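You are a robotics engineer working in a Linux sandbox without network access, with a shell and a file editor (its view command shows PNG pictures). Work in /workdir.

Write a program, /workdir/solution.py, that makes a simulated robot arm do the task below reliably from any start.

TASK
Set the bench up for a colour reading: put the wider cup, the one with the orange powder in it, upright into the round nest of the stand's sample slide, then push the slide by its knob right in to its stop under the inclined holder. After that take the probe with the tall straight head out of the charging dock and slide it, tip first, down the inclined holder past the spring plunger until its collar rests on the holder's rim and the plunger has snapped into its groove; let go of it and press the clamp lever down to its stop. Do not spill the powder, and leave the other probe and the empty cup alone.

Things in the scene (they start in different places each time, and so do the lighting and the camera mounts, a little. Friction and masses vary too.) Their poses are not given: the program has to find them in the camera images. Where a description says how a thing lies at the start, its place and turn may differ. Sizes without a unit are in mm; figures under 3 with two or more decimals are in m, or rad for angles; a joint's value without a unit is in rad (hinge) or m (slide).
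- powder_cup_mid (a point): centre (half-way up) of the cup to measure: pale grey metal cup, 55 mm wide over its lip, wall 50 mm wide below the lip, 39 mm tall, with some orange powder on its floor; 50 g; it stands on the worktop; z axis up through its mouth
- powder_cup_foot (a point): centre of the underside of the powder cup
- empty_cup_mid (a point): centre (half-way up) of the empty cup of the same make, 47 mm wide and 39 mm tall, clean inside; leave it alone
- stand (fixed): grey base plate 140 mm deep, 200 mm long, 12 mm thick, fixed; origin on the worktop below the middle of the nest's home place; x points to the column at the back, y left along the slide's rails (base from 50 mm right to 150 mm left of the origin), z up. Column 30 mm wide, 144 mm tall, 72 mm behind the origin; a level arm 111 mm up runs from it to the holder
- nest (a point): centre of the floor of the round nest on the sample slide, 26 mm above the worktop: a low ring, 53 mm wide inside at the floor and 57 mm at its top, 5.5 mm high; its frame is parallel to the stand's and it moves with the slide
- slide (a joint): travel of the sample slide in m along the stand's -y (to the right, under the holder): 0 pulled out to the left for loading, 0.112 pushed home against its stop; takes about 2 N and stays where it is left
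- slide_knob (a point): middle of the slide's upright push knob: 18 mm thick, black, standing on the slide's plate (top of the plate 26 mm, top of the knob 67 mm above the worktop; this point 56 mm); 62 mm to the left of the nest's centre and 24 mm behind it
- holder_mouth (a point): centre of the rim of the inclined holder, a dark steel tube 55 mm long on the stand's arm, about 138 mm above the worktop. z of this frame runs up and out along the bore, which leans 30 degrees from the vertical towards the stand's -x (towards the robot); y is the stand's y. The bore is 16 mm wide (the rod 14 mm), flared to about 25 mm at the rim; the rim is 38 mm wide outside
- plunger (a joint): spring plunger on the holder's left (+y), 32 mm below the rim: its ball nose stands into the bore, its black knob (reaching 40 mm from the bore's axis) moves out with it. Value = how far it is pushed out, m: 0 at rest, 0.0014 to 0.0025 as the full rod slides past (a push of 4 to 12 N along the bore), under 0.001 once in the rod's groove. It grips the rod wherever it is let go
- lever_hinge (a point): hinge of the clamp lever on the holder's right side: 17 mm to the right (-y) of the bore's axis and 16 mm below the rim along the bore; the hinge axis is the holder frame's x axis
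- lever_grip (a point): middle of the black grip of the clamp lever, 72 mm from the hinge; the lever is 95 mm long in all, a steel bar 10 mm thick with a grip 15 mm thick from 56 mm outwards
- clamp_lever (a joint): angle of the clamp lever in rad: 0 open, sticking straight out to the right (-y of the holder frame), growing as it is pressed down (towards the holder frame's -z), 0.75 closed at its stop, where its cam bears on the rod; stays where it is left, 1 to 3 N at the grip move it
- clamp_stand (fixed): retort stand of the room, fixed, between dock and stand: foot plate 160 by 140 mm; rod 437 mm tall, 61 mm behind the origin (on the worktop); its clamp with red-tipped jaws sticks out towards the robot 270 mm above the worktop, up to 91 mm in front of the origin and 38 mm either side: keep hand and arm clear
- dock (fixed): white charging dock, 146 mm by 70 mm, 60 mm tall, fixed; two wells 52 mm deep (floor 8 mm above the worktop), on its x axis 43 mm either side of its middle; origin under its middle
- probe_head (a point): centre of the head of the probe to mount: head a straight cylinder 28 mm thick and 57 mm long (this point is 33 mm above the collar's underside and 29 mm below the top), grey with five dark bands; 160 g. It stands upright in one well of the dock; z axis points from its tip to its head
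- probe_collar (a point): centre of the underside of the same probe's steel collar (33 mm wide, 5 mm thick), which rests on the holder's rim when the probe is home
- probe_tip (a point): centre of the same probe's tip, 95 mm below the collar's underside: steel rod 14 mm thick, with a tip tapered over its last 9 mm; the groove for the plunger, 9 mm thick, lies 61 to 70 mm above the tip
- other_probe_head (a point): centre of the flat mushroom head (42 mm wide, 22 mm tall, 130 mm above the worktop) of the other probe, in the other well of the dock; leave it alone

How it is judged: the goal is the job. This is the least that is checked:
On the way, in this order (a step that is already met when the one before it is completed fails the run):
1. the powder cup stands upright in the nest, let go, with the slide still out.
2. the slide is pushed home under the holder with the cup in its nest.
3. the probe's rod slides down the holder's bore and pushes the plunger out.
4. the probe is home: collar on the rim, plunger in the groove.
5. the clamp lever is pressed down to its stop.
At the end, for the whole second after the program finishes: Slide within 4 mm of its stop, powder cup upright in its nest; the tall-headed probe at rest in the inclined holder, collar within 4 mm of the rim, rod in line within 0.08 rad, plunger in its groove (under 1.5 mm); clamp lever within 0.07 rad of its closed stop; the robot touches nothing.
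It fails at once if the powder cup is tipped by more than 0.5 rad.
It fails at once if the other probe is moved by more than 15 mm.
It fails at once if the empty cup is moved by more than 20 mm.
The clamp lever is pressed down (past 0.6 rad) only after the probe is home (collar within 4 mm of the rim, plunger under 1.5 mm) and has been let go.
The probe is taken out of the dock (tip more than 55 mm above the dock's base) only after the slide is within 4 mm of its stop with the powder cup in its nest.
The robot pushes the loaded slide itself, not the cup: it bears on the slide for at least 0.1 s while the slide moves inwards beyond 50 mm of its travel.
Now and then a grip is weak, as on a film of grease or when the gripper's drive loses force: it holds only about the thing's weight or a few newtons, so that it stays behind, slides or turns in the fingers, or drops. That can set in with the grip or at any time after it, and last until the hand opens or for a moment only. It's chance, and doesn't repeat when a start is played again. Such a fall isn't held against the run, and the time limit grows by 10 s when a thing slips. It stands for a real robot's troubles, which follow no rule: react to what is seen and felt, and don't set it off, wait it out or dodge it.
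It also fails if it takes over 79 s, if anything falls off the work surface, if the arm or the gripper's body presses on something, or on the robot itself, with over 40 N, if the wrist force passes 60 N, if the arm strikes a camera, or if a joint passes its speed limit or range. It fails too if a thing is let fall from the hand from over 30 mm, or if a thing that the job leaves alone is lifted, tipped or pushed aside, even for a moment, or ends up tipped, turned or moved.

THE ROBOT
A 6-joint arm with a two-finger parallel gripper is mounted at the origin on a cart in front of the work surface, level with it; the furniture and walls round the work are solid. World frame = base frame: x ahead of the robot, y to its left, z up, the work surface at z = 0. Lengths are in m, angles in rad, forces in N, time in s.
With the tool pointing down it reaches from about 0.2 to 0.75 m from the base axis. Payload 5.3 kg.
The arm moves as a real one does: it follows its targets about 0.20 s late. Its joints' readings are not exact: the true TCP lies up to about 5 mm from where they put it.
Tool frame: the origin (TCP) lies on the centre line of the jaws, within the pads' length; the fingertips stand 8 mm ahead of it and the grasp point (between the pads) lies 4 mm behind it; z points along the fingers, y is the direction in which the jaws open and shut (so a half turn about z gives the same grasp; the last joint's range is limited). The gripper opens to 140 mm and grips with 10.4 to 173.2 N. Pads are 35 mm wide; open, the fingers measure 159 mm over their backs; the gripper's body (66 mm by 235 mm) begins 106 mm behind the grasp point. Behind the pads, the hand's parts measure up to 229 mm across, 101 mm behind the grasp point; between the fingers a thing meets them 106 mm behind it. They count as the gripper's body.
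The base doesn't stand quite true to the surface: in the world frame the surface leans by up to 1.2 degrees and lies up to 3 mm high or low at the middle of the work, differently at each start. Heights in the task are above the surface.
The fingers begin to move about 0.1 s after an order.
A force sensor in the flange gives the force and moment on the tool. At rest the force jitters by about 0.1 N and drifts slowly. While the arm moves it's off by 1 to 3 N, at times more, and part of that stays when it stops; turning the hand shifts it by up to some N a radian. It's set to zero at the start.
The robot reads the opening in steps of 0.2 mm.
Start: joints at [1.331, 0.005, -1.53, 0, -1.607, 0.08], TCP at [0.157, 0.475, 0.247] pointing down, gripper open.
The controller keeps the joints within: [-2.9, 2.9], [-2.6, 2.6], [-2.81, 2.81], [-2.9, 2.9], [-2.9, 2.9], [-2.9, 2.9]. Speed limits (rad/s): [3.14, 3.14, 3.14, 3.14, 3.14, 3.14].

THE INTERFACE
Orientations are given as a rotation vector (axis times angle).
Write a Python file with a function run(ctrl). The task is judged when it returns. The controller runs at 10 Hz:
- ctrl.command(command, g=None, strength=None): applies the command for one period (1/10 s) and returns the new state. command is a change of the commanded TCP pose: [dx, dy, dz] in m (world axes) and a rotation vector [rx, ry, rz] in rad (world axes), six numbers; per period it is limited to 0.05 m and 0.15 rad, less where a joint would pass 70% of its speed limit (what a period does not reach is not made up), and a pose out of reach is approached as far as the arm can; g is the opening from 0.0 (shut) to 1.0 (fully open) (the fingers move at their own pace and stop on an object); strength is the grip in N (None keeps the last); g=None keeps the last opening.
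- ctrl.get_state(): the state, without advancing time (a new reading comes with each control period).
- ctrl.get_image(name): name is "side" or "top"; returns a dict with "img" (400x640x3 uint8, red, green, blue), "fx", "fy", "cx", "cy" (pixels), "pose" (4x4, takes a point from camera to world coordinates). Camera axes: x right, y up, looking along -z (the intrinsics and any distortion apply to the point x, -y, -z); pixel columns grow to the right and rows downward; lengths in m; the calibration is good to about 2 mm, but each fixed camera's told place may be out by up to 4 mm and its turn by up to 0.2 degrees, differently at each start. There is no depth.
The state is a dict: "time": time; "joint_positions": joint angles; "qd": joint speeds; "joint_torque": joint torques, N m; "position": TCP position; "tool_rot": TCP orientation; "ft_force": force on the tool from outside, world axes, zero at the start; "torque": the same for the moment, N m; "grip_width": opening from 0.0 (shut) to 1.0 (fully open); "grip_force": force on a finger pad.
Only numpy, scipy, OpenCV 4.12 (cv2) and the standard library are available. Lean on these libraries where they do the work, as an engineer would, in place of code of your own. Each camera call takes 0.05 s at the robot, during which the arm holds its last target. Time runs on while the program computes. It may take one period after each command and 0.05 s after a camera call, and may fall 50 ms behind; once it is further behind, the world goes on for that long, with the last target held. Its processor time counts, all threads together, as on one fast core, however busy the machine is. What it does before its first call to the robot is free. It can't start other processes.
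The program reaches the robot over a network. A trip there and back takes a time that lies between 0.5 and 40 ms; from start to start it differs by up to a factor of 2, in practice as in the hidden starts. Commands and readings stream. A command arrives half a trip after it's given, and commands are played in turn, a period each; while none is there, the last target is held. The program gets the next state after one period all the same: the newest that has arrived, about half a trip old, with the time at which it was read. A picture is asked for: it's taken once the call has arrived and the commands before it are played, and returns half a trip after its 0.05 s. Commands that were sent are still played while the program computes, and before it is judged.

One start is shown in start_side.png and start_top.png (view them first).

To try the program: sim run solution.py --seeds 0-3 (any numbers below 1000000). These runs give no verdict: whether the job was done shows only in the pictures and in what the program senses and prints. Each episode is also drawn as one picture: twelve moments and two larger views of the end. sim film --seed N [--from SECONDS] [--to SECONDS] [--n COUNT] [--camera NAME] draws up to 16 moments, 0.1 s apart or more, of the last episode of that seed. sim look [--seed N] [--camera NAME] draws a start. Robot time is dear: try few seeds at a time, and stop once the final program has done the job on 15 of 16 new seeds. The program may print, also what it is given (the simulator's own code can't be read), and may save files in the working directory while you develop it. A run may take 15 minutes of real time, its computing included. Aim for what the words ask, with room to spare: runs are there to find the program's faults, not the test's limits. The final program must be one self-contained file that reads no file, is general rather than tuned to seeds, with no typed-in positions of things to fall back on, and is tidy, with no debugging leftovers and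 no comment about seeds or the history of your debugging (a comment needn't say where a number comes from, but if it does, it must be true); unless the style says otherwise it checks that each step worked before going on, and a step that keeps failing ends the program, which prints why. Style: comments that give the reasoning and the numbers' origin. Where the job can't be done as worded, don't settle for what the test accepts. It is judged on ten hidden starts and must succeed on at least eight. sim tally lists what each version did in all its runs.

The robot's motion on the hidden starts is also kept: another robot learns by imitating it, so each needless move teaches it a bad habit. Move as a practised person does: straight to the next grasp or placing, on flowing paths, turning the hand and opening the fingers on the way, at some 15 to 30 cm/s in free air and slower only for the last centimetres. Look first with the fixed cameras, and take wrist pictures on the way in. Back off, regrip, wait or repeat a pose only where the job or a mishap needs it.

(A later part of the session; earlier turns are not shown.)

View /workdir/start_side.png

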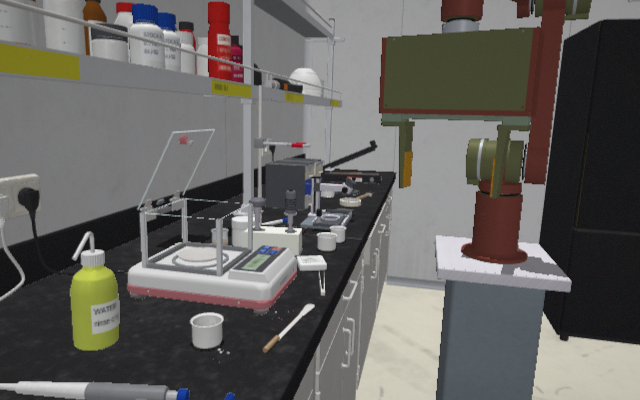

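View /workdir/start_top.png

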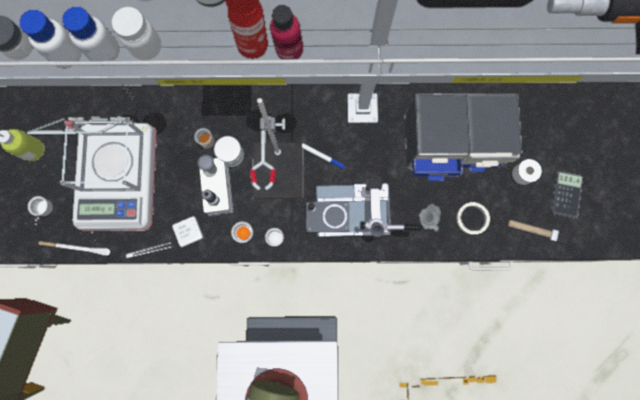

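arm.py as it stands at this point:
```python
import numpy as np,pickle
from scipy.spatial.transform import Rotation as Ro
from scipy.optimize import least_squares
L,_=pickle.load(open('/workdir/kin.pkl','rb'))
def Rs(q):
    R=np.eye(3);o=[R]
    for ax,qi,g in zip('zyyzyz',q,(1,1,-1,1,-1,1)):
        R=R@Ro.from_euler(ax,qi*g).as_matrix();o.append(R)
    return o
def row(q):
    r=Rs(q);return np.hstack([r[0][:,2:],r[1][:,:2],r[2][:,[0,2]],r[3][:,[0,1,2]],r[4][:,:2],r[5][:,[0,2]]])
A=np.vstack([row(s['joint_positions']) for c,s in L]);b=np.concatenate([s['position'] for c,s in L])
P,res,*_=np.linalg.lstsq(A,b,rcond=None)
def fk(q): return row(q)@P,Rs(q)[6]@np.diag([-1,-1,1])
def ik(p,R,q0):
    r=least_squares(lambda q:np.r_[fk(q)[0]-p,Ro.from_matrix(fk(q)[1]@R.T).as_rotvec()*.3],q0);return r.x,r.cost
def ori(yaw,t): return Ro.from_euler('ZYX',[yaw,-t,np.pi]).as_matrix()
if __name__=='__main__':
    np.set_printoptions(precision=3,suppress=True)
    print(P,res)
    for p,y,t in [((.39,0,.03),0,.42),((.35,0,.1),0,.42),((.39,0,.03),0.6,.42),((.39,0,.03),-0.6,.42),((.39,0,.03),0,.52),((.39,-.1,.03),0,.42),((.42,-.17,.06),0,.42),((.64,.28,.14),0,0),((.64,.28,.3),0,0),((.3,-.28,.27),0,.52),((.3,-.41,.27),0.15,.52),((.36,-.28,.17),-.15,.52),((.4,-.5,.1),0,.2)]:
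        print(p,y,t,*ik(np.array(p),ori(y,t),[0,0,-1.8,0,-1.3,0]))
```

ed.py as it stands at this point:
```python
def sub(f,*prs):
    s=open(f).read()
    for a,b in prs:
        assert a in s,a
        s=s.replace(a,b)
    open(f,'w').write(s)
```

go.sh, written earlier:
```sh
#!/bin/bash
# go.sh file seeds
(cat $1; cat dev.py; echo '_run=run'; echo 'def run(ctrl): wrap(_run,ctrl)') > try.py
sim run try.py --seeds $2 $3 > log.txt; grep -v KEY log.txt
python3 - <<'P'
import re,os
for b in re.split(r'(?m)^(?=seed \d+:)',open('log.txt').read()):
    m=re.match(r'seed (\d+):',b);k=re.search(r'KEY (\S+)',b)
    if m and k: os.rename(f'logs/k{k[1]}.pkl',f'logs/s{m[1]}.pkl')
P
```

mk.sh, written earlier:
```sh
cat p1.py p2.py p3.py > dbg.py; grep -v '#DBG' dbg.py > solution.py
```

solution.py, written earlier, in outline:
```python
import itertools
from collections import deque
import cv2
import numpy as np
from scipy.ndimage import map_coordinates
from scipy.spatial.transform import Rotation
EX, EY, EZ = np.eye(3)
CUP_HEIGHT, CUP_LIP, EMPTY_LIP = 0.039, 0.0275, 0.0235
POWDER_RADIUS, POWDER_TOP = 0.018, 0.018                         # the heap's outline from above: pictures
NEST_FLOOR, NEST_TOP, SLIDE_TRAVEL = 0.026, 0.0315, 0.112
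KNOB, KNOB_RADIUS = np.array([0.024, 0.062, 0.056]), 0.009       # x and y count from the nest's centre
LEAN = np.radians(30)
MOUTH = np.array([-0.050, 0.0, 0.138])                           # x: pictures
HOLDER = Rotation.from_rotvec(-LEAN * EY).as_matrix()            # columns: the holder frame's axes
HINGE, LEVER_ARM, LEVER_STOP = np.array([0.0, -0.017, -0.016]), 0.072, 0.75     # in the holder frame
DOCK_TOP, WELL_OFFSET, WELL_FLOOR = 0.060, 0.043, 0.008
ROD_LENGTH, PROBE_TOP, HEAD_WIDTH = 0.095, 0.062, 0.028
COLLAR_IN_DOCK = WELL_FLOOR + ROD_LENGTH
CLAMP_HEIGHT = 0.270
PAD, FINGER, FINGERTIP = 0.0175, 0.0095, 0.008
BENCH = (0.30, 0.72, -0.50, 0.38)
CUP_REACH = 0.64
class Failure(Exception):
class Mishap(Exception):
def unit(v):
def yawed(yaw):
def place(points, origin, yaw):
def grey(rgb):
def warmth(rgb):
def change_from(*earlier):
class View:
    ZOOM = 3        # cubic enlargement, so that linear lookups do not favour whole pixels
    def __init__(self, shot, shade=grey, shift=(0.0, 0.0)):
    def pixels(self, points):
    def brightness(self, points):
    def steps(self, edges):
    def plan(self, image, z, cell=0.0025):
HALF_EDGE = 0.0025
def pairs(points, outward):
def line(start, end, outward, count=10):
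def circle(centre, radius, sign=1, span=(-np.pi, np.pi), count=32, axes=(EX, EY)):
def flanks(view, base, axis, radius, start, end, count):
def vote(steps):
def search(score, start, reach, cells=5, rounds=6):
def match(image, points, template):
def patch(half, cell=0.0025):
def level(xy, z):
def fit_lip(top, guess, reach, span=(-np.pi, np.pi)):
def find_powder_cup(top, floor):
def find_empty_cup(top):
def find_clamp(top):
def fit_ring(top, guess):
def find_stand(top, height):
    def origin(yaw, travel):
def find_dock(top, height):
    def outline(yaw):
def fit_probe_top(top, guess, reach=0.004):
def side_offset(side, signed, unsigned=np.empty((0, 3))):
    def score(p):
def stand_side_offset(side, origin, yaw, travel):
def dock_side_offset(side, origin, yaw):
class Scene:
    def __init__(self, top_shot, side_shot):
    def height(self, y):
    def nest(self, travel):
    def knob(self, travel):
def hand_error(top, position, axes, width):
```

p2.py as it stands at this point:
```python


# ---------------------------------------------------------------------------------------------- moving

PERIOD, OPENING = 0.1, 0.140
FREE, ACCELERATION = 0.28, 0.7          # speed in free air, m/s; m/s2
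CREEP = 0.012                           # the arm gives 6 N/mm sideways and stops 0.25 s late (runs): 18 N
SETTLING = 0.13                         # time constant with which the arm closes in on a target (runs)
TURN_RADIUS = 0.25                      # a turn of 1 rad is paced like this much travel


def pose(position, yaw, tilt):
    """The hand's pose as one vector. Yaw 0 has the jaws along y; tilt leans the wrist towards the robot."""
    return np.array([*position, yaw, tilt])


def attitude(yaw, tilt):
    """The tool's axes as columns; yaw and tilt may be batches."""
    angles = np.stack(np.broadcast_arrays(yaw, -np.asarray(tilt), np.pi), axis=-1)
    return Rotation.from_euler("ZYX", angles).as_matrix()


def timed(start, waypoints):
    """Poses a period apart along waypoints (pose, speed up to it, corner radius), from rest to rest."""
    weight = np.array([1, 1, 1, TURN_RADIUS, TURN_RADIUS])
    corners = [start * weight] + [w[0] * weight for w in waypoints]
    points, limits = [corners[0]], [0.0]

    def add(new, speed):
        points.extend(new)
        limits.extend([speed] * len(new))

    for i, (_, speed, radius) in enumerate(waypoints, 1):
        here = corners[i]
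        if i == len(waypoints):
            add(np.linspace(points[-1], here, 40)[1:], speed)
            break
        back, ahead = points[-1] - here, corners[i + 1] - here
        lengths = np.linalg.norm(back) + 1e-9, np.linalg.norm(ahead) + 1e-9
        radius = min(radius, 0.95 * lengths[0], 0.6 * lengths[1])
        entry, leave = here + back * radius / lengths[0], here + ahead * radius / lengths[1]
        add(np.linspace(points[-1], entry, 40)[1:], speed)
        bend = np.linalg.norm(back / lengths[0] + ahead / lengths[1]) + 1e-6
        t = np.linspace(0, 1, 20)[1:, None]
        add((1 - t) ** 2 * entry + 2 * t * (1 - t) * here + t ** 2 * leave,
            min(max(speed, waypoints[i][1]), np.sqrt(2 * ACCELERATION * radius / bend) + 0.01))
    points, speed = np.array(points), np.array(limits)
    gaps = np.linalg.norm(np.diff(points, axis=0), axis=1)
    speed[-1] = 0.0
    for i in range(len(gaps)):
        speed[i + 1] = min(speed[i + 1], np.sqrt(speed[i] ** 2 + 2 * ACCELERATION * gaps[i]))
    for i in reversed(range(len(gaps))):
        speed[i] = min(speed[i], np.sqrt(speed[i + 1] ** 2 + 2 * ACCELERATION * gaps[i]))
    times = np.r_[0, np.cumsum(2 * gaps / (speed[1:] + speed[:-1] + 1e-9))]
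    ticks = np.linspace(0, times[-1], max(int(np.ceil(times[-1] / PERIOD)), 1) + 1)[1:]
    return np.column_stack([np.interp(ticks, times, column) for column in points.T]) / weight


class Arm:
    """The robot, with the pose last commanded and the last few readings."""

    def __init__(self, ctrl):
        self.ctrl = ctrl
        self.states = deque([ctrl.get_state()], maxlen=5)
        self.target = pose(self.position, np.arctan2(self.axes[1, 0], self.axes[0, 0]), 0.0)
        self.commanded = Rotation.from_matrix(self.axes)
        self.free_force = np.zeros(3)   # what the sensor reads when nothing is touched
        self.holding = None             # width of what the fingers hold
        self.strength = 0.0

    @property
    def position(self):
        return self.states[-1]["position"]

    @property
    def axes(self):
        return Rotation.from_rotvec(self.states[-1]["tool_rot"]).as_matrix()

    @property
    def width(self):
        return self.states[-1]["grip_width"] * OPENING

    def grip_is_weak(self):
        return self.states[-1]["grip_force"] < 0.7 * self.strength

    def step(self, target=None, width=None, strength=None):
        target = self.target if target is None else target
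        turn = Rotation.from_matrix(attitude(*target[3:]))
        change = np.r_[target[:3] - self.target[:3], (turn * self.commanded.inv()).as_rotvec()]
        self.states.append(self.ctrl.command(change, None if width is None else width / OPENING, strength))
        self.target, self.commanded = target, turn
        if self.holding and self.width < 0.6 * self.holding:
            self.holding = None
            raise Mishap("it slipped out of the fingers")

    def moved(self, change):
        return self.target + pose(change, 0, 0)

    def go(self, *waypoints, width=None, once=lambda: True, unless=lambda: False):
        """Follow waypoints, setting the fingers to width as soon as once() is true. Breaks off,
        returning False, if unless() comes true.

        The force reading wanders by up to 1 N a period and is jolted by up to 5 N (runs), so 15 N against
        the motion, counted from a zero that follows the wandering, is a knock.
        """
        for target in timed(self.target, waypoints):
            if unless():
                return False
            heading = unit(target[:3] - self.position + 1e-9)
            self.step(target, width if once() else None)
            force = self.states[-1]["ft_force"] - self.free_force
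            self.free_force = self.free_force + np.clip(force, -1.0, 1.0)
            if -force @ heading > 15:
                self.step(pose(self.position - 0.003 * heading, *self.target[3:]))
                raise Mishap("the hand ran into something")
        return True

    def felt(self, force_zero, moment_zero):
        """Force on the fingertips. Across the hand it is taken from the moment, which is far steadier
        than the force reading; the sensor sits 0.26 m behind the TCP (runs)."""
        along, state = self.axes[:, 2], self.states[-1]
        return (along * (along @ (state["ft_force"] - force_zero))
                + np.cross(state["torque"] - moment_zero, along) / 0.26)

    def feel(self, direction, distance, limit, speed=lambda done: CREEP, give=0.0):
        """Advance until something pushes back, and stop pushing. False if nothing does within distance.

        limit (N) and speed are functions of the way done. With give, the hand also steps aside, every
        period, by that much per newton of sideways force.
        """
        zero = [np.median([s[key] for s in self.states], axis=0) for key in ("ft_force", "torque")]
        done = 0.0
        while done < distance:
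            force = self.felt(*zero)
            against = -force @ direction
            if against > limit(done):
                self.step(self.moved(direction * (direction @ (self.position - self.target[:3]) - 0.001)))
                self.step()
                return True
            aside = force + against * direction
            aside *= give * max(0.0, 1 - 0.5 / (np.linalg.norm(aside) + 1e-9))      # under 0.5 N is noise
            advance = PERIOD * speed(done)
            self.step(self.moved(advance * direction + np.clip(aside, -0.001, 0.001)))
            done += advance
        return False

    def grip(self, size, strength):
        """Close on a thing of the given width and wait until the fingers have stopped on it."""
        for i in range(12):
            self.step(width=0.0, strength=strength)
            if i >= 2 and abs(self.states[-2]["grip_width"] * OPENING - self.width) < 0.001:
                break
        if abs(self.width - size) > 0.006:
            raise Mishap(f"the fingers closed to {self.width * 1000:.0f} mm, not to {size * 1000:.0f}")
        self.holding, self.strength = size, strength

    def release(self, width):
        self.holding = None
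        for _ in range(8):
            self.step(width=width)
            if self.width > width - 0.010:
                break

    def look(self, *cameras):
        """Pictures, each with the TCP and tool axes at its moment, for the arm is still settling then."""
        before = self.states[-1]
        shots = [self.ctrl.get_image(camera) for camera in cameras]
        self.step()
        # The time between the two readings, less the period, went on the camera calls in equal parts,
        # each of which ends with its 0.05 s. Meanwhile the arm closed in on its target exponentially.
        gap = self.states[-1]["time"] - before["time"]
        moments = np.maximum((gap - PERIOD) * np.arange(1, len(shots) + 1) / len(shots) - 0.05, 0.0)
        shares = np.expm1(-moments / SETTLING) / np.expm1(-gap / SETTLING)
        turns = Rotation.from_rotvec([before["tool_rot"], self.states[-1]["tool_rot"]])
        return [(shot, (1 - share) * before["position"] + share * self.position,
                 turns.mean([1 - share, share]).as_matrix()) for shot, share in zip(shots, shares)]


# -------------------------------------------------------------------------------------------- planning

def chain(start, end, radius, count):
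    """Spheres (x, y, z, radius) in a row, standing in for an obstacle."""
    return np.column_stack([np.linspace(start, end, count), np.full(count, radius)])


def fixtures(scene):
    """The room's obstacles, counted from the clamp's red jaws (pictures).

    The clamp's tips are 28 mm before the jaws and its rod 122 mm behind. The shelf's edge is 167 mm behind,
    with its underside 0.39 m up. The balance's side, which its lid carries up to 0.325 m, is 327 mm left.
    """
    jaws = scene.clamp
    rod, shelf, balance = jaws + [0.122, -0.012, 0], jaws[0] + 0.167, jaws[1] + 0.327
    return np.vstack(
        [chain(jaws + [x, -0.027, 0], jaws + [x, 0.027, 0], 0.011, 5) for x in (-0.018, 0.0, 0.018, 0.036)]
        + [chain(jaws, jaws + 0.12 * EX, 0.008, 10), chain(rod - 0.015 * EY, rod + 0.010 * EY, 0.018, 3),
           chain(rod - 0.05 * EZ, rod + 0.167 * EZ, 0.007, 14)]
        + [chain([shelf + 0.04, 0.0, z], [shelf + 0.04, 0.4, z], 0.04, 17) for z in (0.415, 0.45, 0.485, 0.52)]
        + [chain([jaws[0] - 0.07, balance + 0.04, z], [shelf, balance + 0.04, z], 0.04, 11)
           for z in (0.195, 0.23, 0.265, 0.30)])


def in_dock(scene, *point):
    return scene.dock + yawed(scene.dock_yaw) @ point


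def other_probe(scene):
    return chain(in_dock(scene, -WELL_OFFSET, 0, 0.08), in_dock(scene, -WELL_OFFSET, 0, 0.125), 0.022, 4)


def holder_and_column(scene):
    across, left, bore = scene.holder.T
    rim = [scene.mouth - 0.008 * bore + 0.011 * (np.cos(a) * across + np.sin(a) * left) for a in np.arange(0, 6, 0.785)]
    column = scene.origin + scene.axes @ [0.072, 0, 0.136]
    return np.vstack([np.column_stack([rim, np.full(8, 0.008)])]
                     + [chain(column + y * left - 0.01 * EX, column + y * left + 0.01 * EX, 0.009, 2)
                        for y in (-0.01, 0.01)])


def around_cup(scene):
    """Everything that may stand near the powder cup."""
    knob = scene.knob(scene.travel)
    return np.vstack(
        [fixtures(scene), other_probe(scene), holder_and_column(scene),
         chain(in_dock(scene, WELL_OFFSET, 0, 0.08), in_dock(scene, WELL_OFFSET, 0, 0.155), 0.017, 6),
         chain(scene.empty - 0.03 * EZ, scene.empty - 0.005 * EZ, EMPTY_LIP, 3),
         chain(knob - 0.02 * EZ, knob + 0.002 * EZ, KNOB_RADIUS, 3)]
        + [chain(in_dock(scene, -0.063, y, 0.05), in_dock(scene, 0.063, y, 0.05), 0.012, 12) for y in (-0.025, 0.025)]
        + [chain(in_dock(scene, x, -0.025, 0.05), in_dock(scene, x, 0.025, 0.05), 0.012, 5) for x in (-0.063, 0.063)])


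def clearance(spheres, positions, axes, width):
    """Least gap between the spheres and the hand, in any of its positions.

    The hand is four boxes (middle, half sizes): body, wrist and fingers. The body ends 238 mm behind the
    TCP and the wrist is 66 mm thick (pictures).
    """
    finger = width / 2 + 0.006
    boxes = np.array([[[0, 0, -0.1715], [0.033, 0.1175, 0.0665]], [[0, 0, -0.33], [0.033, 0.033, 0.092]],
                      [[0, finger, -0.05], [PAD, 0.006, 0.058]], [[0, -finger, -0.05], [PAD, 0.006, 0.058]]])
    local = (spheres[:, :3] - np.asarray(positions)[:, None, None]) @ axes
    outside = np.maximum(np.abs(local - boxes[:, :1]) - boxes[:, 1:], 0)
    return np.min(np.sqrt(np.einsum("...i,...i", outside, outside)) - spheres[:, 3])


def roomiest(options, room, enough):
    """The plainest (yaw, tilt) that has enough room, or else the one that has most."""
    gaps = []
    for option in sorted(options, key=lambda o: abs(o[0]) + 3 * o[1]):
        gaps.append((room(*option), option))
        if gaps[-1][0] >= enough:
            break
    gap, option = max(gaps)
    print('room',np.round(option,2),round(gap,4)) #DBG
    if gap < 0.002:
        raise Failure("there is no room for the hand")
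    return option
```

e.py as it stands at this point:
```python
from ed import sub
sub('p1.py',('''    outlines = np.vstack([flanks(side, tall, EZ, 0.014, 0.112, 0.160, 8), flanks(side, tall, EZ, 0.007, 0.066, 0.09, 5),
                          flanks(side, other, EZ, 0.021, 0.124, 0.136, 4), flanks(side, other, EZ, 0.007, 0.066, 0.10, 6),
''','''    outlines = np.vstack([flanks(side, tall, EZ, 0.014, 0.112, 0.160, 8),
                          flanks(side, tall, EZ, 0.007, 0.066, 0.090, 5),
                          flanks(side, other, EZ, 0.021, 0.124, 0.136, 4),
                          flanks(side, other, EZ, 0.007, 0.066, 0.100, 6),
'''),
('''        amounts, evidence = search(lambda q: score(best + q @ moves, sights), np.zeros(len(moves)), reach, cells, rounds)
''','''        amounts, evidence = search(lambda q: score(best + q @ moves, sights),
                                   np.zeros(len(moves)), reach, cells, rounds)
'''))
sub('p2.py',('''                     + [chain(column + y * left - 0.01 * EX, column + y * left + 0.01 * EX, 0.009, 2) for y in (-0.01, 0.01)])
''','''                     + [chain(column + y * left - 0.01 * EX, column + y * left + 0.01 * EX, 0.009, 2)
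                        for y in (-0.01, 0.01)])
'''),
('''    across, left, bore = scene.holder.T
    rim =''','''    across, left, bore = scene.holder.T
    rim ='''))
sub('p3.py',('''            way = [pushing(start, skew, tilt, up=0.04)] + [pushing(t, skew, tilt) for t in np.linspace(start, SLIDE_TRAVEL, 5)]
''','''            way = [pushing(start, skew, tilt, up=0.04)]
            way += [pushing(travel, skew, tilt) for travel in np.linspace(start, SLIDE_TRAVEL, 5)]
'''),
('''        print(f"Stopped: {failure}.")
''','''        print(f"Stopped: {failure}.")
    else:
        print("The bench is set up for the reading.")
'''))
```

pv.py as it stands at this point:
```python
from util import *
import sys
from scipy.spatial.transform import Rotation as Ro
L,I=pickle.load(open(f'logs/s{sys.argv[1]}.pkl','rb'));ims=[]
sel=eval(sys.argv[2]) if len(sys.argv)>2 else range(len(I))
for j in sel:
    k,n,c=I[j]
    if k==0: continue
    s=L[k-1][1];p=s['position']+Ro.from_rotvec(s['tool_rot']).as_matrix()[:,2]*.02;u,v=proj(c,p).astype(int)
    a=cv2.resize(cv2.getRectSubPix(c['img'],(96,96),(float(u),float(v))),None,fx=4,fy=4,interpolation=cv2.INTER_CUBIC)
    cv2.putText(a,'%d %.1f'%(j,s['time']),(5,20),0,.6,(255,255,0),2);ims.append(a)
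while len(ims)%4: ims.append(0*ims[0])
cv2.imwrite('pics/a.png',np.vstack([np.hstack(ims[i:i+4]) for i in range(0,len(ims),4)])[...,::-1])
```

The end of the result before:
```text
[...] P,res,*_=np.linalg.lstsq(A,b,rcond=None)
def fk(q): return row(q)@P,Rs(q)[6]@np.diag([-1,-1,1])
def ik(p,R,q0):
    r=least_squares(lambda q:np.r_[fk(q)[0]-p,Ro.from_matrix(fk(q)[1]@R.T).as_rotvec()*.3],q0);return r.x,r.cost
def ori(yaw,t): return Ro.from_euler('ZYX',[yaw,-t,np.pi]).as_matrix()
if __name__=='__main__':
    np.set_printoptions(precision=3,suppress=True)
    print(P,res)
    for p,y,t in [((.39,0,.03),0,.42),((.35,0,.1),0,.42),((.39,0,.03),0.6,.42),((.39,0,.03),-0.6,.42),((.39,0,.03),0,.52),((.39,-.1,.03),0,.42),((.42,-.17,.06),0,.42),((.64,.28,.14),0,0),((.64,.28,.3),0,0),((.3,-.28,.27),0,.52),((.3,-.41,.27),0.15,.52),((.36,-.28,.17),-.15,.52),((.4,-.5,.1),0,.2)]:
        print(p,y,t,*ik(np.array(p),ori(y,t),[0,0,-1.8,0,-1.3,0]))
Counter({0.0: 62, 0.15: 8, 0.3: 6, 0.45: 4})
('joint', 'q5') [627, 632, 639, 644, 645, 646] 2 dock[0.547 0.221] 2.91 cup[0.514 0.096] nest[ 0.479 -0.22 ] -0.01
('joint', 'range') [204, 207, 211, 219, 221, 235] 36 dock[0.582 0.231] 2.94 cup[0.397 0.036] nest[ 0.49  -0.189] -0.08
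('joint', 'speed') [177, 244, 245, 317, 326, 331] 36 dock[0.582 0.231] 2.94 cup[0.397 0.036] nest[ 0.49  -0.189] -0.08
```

```bash
cd /workdir; python3 arm.py | head -3; python3 - <<'E'
import pickle,numpy as np
from solution import *
for sd in (106,100,101,10,11,12):
    L,I=pickle.load(open(f'logs/s{sd}.pkl','rb'));sc=Scene(I[0][2],I[1][2]);print(sd,sc.nest(0).round(3),round(sc.yaw,2),sc.dock.round(3))
    P=np.array([s['position'] for c,s,g,n in L]);R=Rotation.from_rotvec([s['tool_rot'] for c,s,g,n in L]).as_matrix();q=np.array([s['joint_positions'] for c,s,g,n in L])
    for l in (.3,.33,.36,.39,.42,.45):
        w=P-l*R[:,:,2];print(l,np.abs(np.arctan2(w[:,1],w[:,0])-q[:,0]).max().round(3),end='; ')
    print()
E
```

```text
[ 0.252 -0.     0.007  0.     0.398 -0.     0.007  0.497  0.    -0.055
  0.     0.421] []
(0.39, 0, 0.03) 0 0.42 [ 0.183 -0.723 -2.582 -0.097 -0.872  0.23 ] 1.995345217532076e-17
106 [ 0.524 -0.239  0.025] -0.04 [0.564 0.149 0.001]
0.3 0.28; 0.33 0.26; 0.36 0.237; 0.39 0.212; 0.42 0.188; 0.45 0.219; 
100 [ 0.53  -0.214  0.027] -0.13 [ 0.573  0.163 -0.001]
0.3 0.256; 0.33 0.243; 0.36 0.228; 0.39 0.211; 0.42 0.193; 0.45 0.173; 
101 [ 0.491 -0.225  0.027] -0.01 [ 0.54   0.182 -0.002]
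0.3 0.263; 0.33 0.248; 0.36 0.231; 0.39 0.213; 0.42 0.192; 0.45 0.17; 
10 [ 0.536 -0.228  0.025] -0.11 [0.553 0.152 0.001]
0.3 0.227; 0.33 0.221; 0.36 0.214; 0.39 0.207; 0.42 0.198; 0.45 0.189; 
11 [ 0.447 -0.271  0.027] -0.15 [ 0.527  0.182 -0.001]
0.3 0.217; 0.33 0.222; 0.36 0.23; 0.39 0.243; 0.42 0.263; 0.45 0.296; 
12 [ 0.458 -0.26   0.028] -0.12 [ 0.543  0.158 -0.001]
0.3 0.153; 0.33 0.156; 0.36 0.161; 0.39 0.168; 0.42 0.178; 0.45 0.193;
```

```bash
cd /workdir; cat > e.py <<'E'
from ed import sub
sub('p2.py',('''    speed[-1] = 0.0
    for i in range(len(gaps)):
''','''    # Where the wrist passes near the base, the first joint spins fast and the last one spins back. The
    # controller would cut such steps short and not make them up, which would spoil every later aim.
    yaw, tilt = points[:, 3:].T / TURN_RADIUS
    x, y, _ = (points[:, :3] - WRIST * attitude(yaw, tilt)[:, :, 2]).T
    spin = np.abs(np.diff(np.arctan2(y, x))) + np.abs(np.diff(yaw))
    speed[1:] = np.minimum(speed[1:], SPIN * (gaps + 1e-9) / (spin + 1e-9))
    speed[-1] = 0.0
    for i in range(len(gaps)):
'''),
('''TURN_RADIUS = 0.25                      # a turn of 1 rad is paced like this much travel
''','''TURN_RADIUS = 0.25                      # a turn of 1 rad is paced like this much travel
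WRIST = 0.42                            # from the TCP back to the wrist's pivot (runs)
SPIN = 1.4                              # rad/s; the controller cuts in at 70% of 3.14
'''))
E
python3 e.py; sh mk.sh; ./go.sh dbg.py 106; OMP_NUM_THREADS=1 python3 kinsim.py 5 100 100 | grep -v "bench is set"
```

```text
seed 106: ran (32.4 s, 0.12 s of it while the program computed)
  peaks (forces smoothed over 0.04 s; joint_speed as a share of its limit): {'wrist_N': 24.18, 'joint_speed': 0.53}
  printed:
    room [-0.8  0.3] 0.0177
    room [0.   0.46] 0.0348
    hand [-2.9 -1.8] 6.7
    hand [-2.9 -3.3] 6.6
    powder [-0.9 -0.8] 10.6
    landed True [ 0.0018 -0.0005 -0.0007]
    powder [1.1 0. ] 11.4
    room [0.5 0.2] 0.0187
    slide True 2.2
    probe -0.314 [ 4.6  5.5 23. ] 5.2
    insert [-1.2 -1.4 -0.2]
    standout -0.8 5.0
    lever True 1.5
    The bench is set up for the reading.
seed 106 drawn, picture: /workdir/pics/film_70_106.png
1 run
Counter({0.0: 73, 0.15: 14, 0.3: 8, 0.45: 5})
('cup', 'knob') [6, 6, 8, 8, 9, 9] 19 dock[0.51  0.146] 2.91 cup[ 0.426 -0.099] nest[ 0.427 -0.232] 0.08
('insert_probe', 'stand') [14, 14, 14, 14, 14, 16] 1 dock[0.583 0.247] -0.01 cup[0.45  0.073] nest[ 0.42  -0.275] -0.15
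('joint', 'q5') [622, 627, 632, 639, 644, 645] 87 dock[0.548 0.242] 3.12 cup[0.514 0.133] nest[ 0.525 -0.238] 0.04
('joint', 'range') [204, 207, 211, 219, 221, 225] 36 dock[0.582 0.231] 2.94 cup[0.397 0.036] nest[ 0.49  -0.189] -0.08
('joint', 'speed') [326, 333, 336, 337, 338, 347] 31 dock[0.508 0.145] 0.09 cup[0.507 0.036] nest[ 0.454 -0.208] -0.06
('move_cup', 'dock') [4, 8, 14, 15, 18, 20] 10 dock[0.5  0.15] 3.44 cup[0.483 0.05 ] nest[ 0.436 -0.266] -0.04
('move_cup', 'empty') [12, 13, 13, 15, 15, 16] 70 dock[0.56  0.221] 0.01 cup[ 0.435 -0.008] nest[ 0.482 -0.189] -0.13
('move_cup', 'holder') [8, 8, 8, 8, 8, 8] 0 dock[0.583 0.179] 0.36 cup[0.418 0.119] nest[ 0.47  -0.218] -0.17
('move_cup', 'knob') [6, 6, 6, 6, 6, 6] 49 dock[0.55  0.166] 3.15 cup[ 0.506 -0.048] nest[ 0.431 -0.25 ] 0.12
('move_cup', 'other') [13, 14, 18, 26, 32, 33] 37 dock[0.575 0.231] 0.07 cup[0.513 0.109] nest[ 0.494 -0.251] -0.16
('move_cup', 'probe') [8, 18, 31, 34, 39, 40] 87 dock[0.548 0.242] 3.12 cup[0.514 0.133] nest[ 0.525 -0.238] 0.04
('move_cup', 'stand') [7, 7, 7, 7, 7, 7] 0 dock[0.583 0.179] 0.36 cup[0.418 0.119] nest[ 0.47  -0.218] -0.17
('press_lever', 'probehome') [9, 9, 9, 9, 9, 9] 49 dock[0.55  0.166] 3.15 cup[ 0.506 -0.048] nest[ 0.431 -0.25 ] 0.12
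('push_slide', 'clamp') [8, 11, 18, 18, 19, 19] 61 dock[0.556 0.232] 3.08 cup[0.434 0.007] nest[ 0.536 -0.2  ] -0.16
('push_slide', 'holder') [8, 8, 8, 8, 9, 9] 41 dock[0.559 0.207] 0.08 cup[ 0.485 -0.037] nest[ 0.512 -0.175] -0.15
('reach_cup', 'dock') [4, 8, 15, 16, 18, 20] 10 dock[0.5  0.15] 3.44 cup[0.483 0.05 ] nest[ 0.436 -0.266] -0.04
('reach_cup', 'empty') [13, 13, 13, 15, 17, 18] 38 dock[0.528 0.151] 0.08 cup[ 0.4 -0.1] nest[ 0.506 -0.284] -0.11
('reach_cup', 'knob') [12, 12, 13, 18, 21, 24] 19 dock[0.51  0.146] 2.91 cup[ 0.426 -0.099] nest[ 0.427 -0.232] 0.08
('reach_cup', 'probe') [13, 22, 34, 38, 45, 46] 87 dock[0.548 0.242] 3.12 cup[0.514 0.133] nest[ 0.525 -0.238] 0.04
('seat_probe', 'stand') [12, 12, 12, 12, 12, 15] 1 dock[0.583 0.247] -0.01 cup[0.45  0.073] nest[ 0.42  -0.275] -0.15
```

```bash
cd /workdir; cp solution.py final_v2.py; sim run solution.py --seeds 108-111; sim run solution.py --seeds 112-115
```

```text
seed 108: ran (29.12 s, 0.17 s of it while the program computed)
  peaks (forces smoothed over 0.04 s; joint_speed as a share of its limit): {'wrist_N': 28.55, 'joint_speed': 0.38}
  printed:
    The bench is set up for the reading.
seed 109: ran (30.74 s, 0.23 s of it while the program computed)
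  peaks (forces smoothed over 0.04 s; joint_speed as a share of its limit): {'wrist_N': 19.83, 'joint_speed': 0.51}
  printed:
    The bench is set up for the reading.
seed 110: ran (30.56 s, 0.09 s of it while the program computed)
  peaks (forces smoothed over 0.04 s; joint_speed as a share of its limit): {'wrist_N': 26.58, 'joint_speed': 0.46}
  printed:
    The bench is set up for the reading.
seed 111: ran (32.36 s, 0.11 s of it while the program computed)
  peaks (forces smoothed over 0.04 s; joint_speed as a share of its limit): {'wrist_N': 23.34, 'joint_speed': 0.37}
  printed:
    The grip is weak; gripping afresh.
    The grip is weak; gripping afresh.
    The bench is set up for the reading.
seed 108 drawn, picture: /workdir/pics/film_74_108.png
seed 109 drawn, picture: /workdir/pics/film_74_109.png
seed 110 drawn, picture: /workdir/pics/film_74_110.png
seed 111 drawn, picture: /workdir/pics/film_74_111.png
4 run
seed 112: ran (31.14 s, 0.23 s of it while the program computed)
  peaks (forces smoothed over 0.04 s; joint_speed as a share of its limit): {'wrist_N': 22.88, 'joint_speed': 0.35}
  printed:
    The bench is set up for the reading.
seed 113: ran (31.76 s, 0.2 s of it while the program computed)
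  peaks (forces smoothed over 0.04 s; joint_speed as a share of its limit): {'wrist_N': 23.37, 'joint_speed': 0.33}
  printed:
    The grip is weak; gripping afresh.
    The bench is set up for the reading.
seed 114: ran (30.53 s, 0.08 s of it while the program computed)
  peaks (forces smoothed over 0.04 s; joint_speed as a share of its limit): {'wrist_N': 22.05, 'joint_speed': 0.46}
  printed:
    The bench is set up for the reading.
seed 115: ran (32.04 s, 0.26 s of it while the program computed)
  peaks (forces smoothed over 0.04 s; joint_speed as a share of its limit): {'wrist_N': 21.64, 'joint_speed': 0.34}
  printed:
    The bench is set up for the reading.
seed 112 drawn, picture: /workdir/pics/film_78_112.png
seed 113 drawn, picture: /workdir/pics/film_78_113.png
seed 114 drawn, picture: /workdir/pics/film_78_114.png
seed 115 drawn, picture: /workdir/pics/film_78_115.png
4 run
```

```bash
cd /workdir; sim run solution.py --seeds 116-119; sim run solution.py --seeds 120-123
cat > ends.py <<'E'
import cv2,glob,sys,numpy as np
T=[]
for sd in sys.argv[1:]:
    im=cv2.imread(sorted(glob.glob(f'pics/film_*_{sd}.png'),key=lambda f:int(f.split('_')[1]))[-1])
    t=np.hstack([im[800:990,120:480],im[820:1010,790:1010]]);t=cv2.resize(t,None,fx=1.4,fy=1.4,interpolation=cv2.INTER_CUBIC)
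    cv2.putText(t,sd,(4,18),0,.6,(0,255,255),2);T.append(t)
cv2.imwrite('pics/a.png',np.vstack([np.hstack(T[i:i+2]) for i in range(0,len(T),2)]))
E
python3 ends.py 108 109 110 111 112 113 114 115; cp pics/a.png pics/e1.png; python3 ends.py 116 117 118 119 120 121 122 123; cp pics/a.png pics/e2.png
```

View /workdir/pics/e1.png

View /workdir/pics/e2.png

```text
seed 116: ran (29.66 s, 0.34 s of it while the program computed)
  peaks (forces smoothed over 0.04 s; joint_speed as a share of its limit): {'wrist_N': 23.2, 'joint_speed': 0.44}
  printed:
    The bench is set up for the reading.
seed 117: ran (32.48 s, 0.29 s of it while the program computed)
  peaks (forces smoothed over 0.04 s; joint_speed as a share of its limit): {'wrist_N': 22.08, 'joint_speed': 0.46}
  printed:
    The grip is weak; gripping afresh.
    The bench is set up for the reading.
seed 118: ran (30.42 s, 0.19 s of it while the program computed)
  peaks (forces smoothed over 0.04 s; joint_speed as a share of its limit): {'wrist_N': 26.55, 'joint_speed': 0.42}
  printed:
    The bench is set up for the reading.
seed 119: ran (32.12 s, 0.16 s of it while the program computed)
  peaks (forces smoothed over 0.04 s; joint_speed as a share of its limit): {'wrist_N': 22.46, 'joint_speed': 0.54}
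  printed:
    The grip is weak; gripping afresh.
    The bench is set up for the reading.
seed 116 drawn, picture: /workdir/pics/film_82_116.png
seed 117 drawn, picture: /workdir/pics/film_82_117.png
seed 118 drawn, picture: /workdir/pics/film_82_118.png
seed 119 drawn, picture: /workdir/pics/film_82_119.png
4 run
seed 120: ran (31.52 s, 0.23 s of it while the program computed)
  peaks (forces smoothed over 0.04 s; joint_speed as a share of its limit): {'wrist_N': 24.52, 'joint_speed': 0.34}
  printed:
    The bench is set up for the reading.
seed 121: ran (31.1 s, 0.22 s of it while the program computed)
  peaks (forces smoothed over 0.04 s; joint_speed as a share of its limit): {'wrist_N': 22.72, 'joint_speed': 0.33}
  printed:
    The bench is set up for the reading.
seed 122: ran (30.27 s, 0.2 s of it while the program computed)
  peaks (forces smoothed over 0.04 s; joint_speed as a share of its limit): {'wrist_N': 21.93, 'joint_speed': 0.39}
  printed:
    The bench is set up for the reading.
seed 123: ran (30.17 s, 0.17 s of it while the program computed)
  peaks (forces smoothed over 0.04 s; joint_speed as a share of its limit): {'wrist_N': 20.43, 'joint_speed': 0.3}
  printed:
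    The bench is set up for the reading.
seed 120 drawn, picture: /workdir/pics/film_86_120.png
seed 121 drawn, picture: /workdir/pics/film_86_121.png
seed 122 drawn, picture: /workdir/pics/film_86_122.png
seed 123 drawn, picture: /workdir/pics/film_86_123.png
4 run
```

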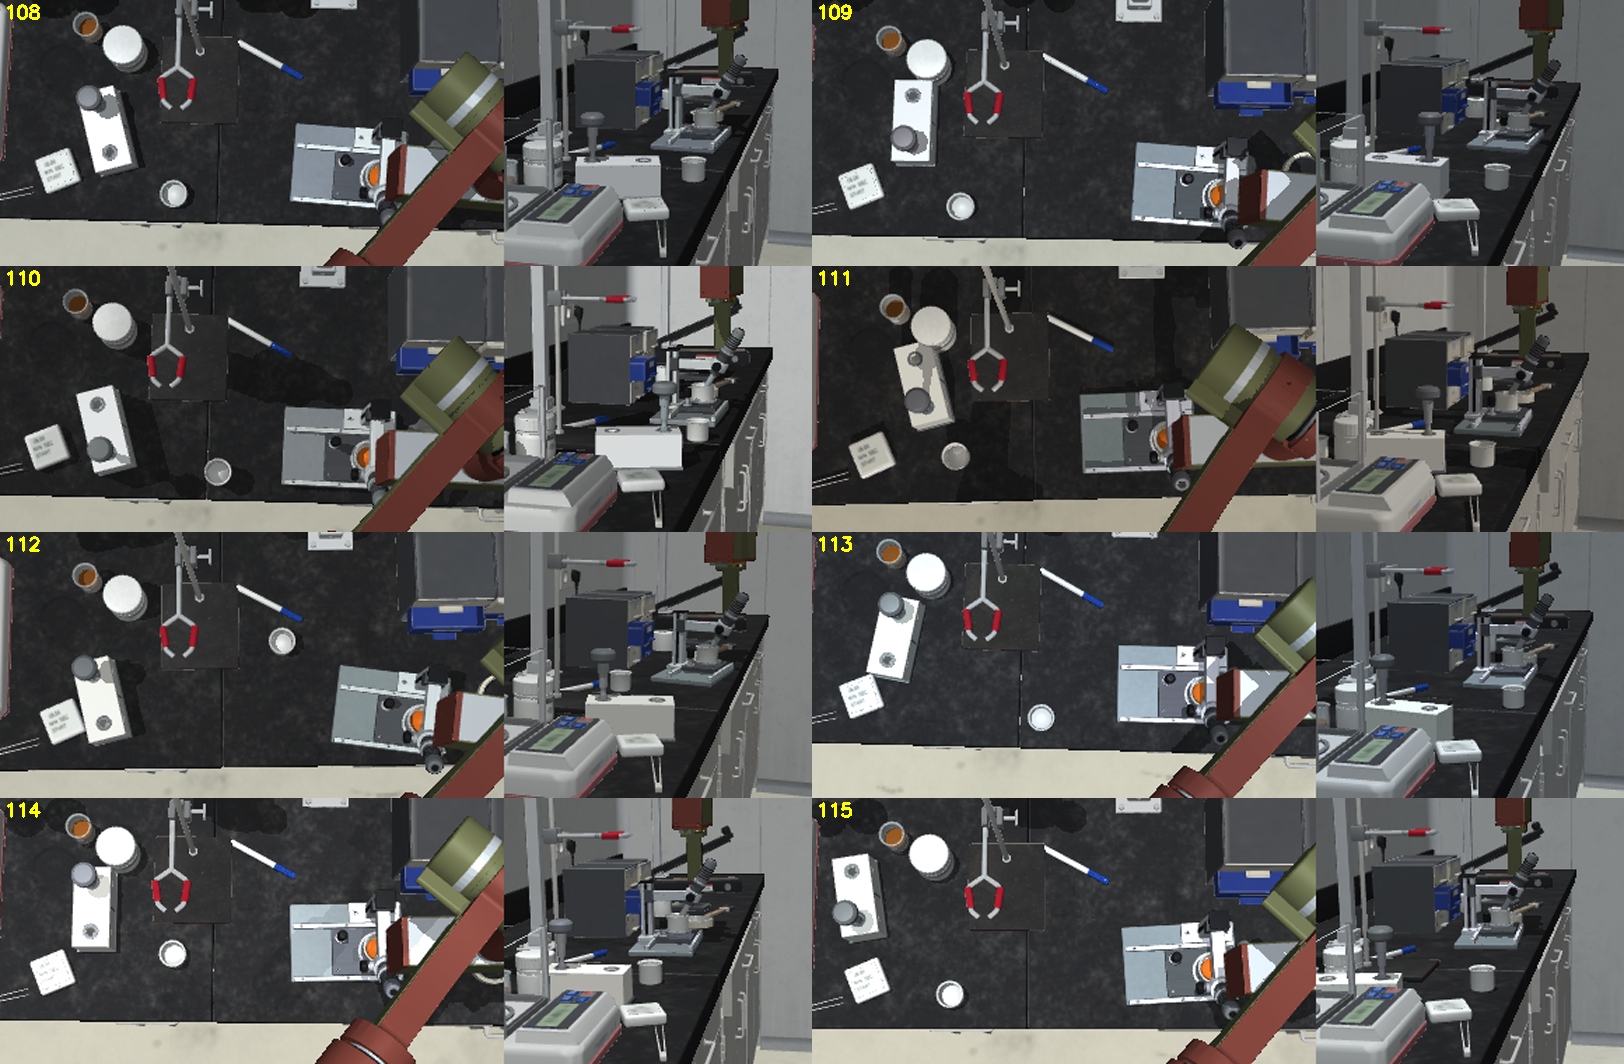

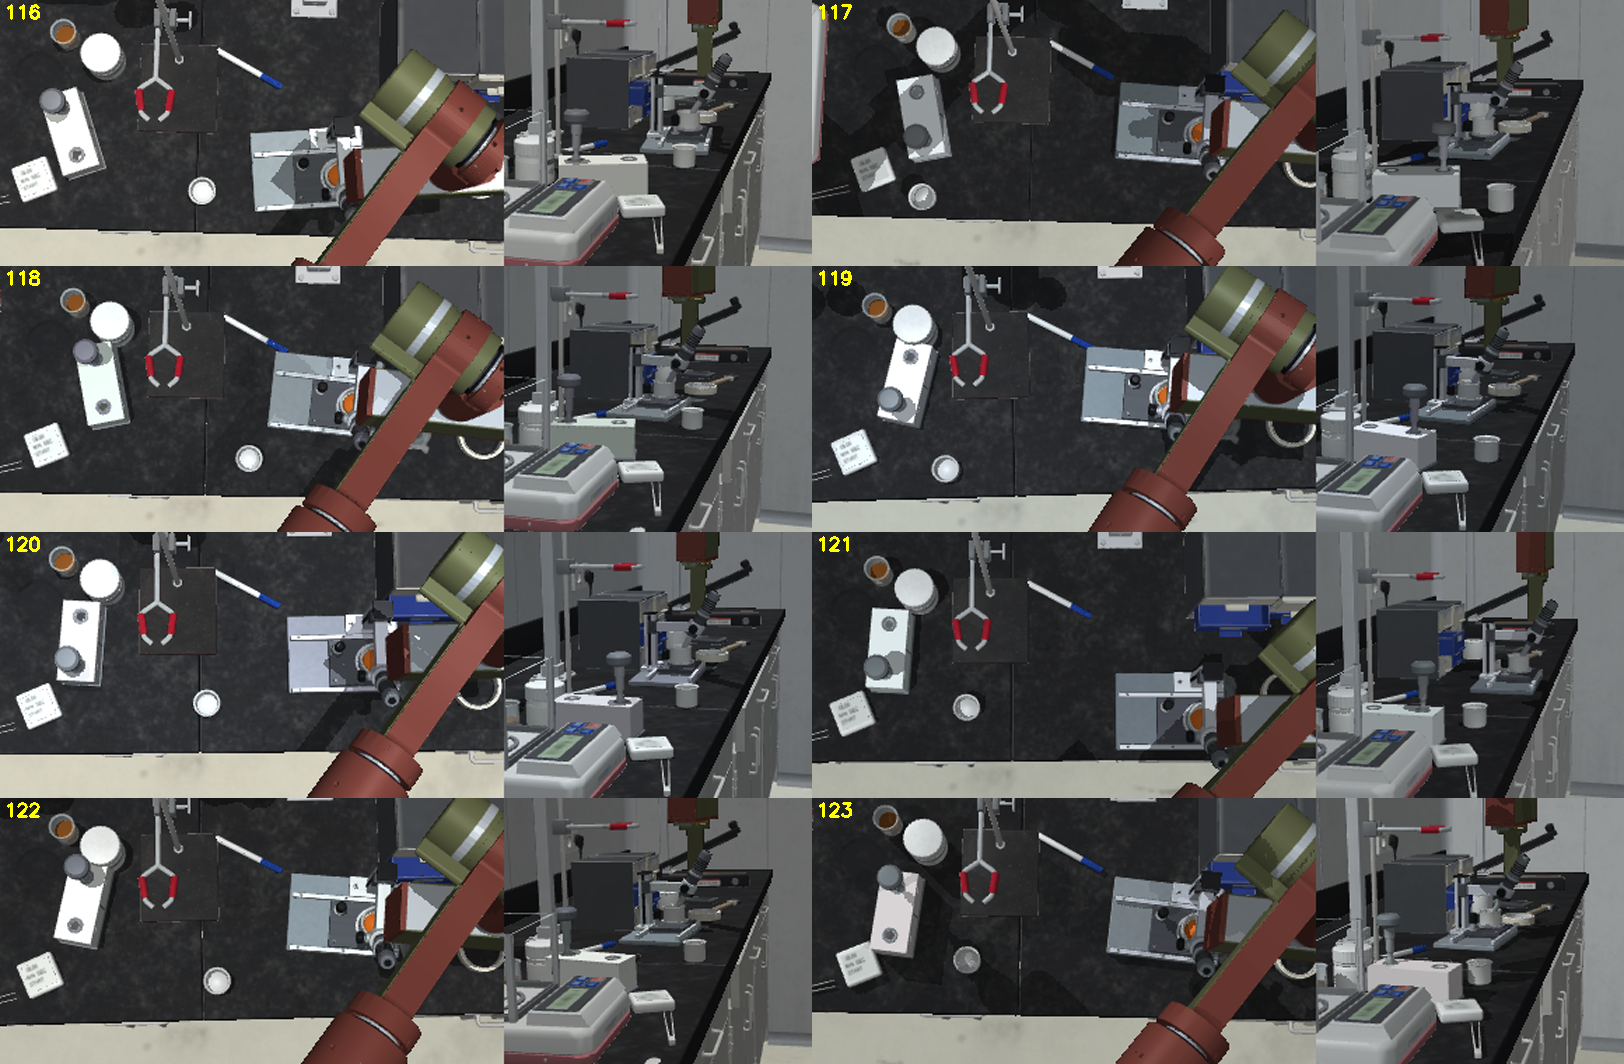

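```bash
cd /workdir; python3 - <<'E'
import pickle,numpy as np
from solution import *
for sd in list(range(10,22))+[100,101,106]:
    L,I=pickle.load(open(f'logs/s{sd}.pkl','rb'));sc=Scene(I[0][2],I[1][2]);b=View([i for i in I if i[1]=='top'][-1][2]);o=[]
    for c,r in((sc.empty,EMPTY_LIP),(in_dock(sc,-WELL_OFFSET,0,.141),.021)):
        e=circle([0,0,0],r);f=lambda v:search(lambda p:np.abs(vote(v.steps(e+level(p,c[2])[:,None]))),c[:2],[.006,.006],cells=9)[0]
        o.append(round(1e3*np.linalg.norm(f(sc.top)-f(b)),1))
    print(sd,o,end=' | ')
E
echo; cmp solution.py final_v2.py && echo same; grep -c "DBG\|open(" solution.py; sim tally | tail -12
```

```text
10 [np.float64(0.1), np.float64(4.6)] | 11 [np.float64(0.1), np.float64(2.6)] | 12 [np.float64(0.1), np.float64(8.5)] | 13 [np.float64(0.4), np.float64(2.0)] | 14 [np.float64(0.1), np.float64(4.6)] | 15 [np.float64(0.0), np.float64(2.6)] | 16 [np.float64(0.0), np.float64(1.5)] | 17 [np.float64(0.2), np.float64(1.9)] | 18 [np.float64(0.2), np.float64(3.6)] | 19 [np.float64(0.2), np.float64(1.3)] | 20 [np.float64(1.1), np.float64(1.8)] | 21 [np.float64(0.0), np.float64(1.9)] | 100 [np.float64(0.1), np.float64(2.5)] | 101 [np.float64(0.1), np.float64(2.3)] | 106 [np.float64(0.1), np.float64(3.4)] | 
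same
0
version 8, try.py: 4 runs, on seeds 0-3; peak wrist force 41 N, highest fall 0 mm, largest shift of a thing to be left alone 2 mm
version 9, try.py: 8 runs, on seeds 2-9; peak wrist force 31 N, highest fall 0 mm, largest shift of a thing to be left alone 2 mm
version 10, try.py: 12 runs, on seeds 10-21; peak wrist force 38 N, highest fall 0 mm, largest shift of a thing to be left alone 2 mm
version 11, try.py: 1 runs, on seeds 7; peak wrist force 22 N, highest fall 602 mm, largest shift of a thing to be left alone 2 mm
version 12, try.py: 1 runs, on seeds 8; peak wrist force 5 N, highest fall 647 mm, largest shift of a thing to be left alone 2 mm
version 13, try.py: 1 runs, on seeds 21; peak wrist force 19 N, highest fall 0 mm, largest shift of a thing to be left alone 2 mm
version 14, try.py: 1 runs, on seeds 7; peak wrist force 23 N, highest fall 0 mm, largest shift of a thing to be left alone 2 mm
version 15, try.py: 1 runs, on seeds 8; peak wrist force 19 N, highest fall 12 mm, largest shift of a thing to be left alone 2 mm
version 16, solution.py: 8 runs, on seeds 100-107; peak wrist force 29 N, highest fall 0 mm, largest shift of a thing to be left alone 2 mm
version 17, try.py: 3 runs, on seeds 100-101,106; peak wrist force 29 N, highest fall 0 mm, largest shift of a thing to be left alone 2 mm
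version 18, try.py: 1 runs, on seeds 106; peak wrist force 24 N, highest fall 0 mm, largest shift of a thing to be left alone 2 mm
version 19, solution.py as it stands: 16 runs, on seeds 108-123; peak wrist force 29 N, highest fall 0 mm, largest shift of a thing to be left alone 2 mm
```

```bash
cd /workdir; python3 - <<'E'
import pickle,numpy as np,cv2
from solution import *
cols=[]
for sd in (10,12,14,18,106,100):
    L,I=pickle.load(open(f'logs/s{sd}.pkl','rb'));sc=Scene(I[0][2],I[1][2]);T=[i for i in I if i[1]=='top']
    u=sc.top.pixels(in_dock(sc,-WELL_OFFSET,0,.141)).astype(int)-16
    c=[cv2.resize(t[2]['img'][u[1]:u[1]+32,u[0]:u[0]+32,::-1],None,fx=7,fy=7,interpolation=cv2.INTER_CUBIC) for t in (T[0],T[3],T[-1])]
    print(sd,[t[0] for t in (T[0],T[3],T[-1])])
    for k in c: cv2.drawMarker(k,(115,115),(0,0,255),0,200,1)
    cols.append(np.vstack(c))
cv2.imwrite('pics/a.png',np.hstack(cols))
E
```

View /workdir/pics/a.png

```text
10 [0, 87, 280]
12 [0, 86, 282]
14 [0, 87, 283]
18 [0, 85, 279]
106 [0, 88, 299]
100 [0, 87, 287]
```

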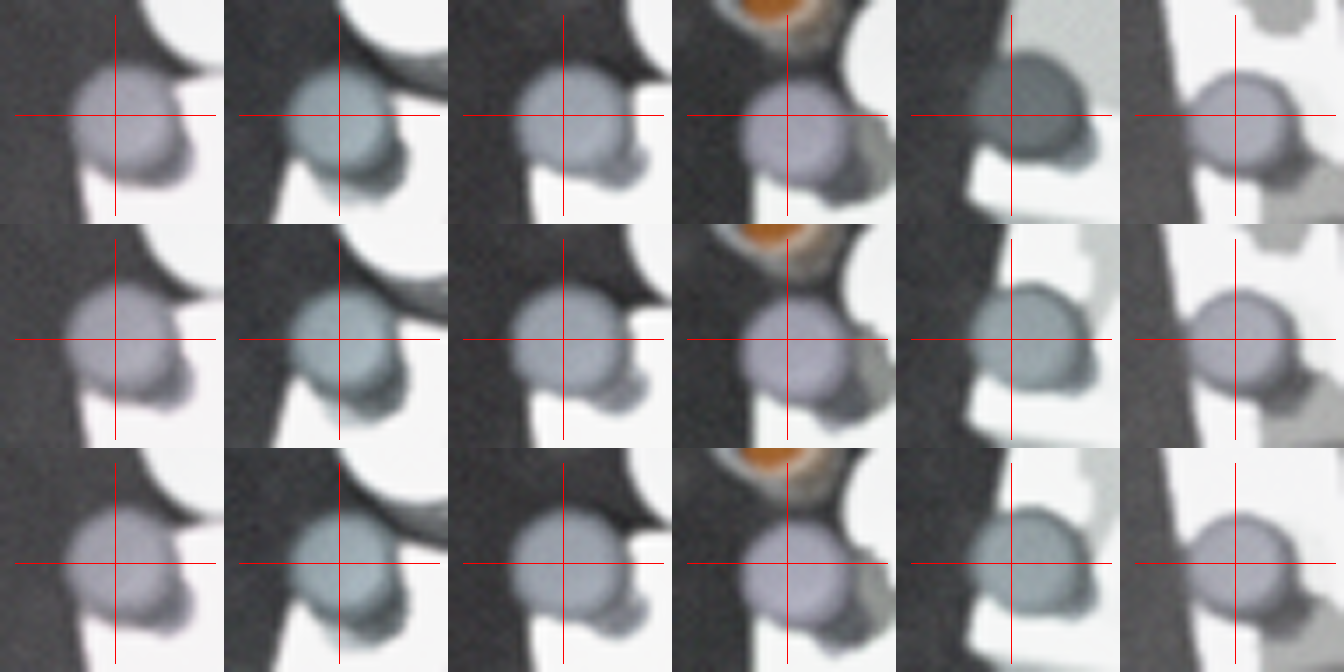

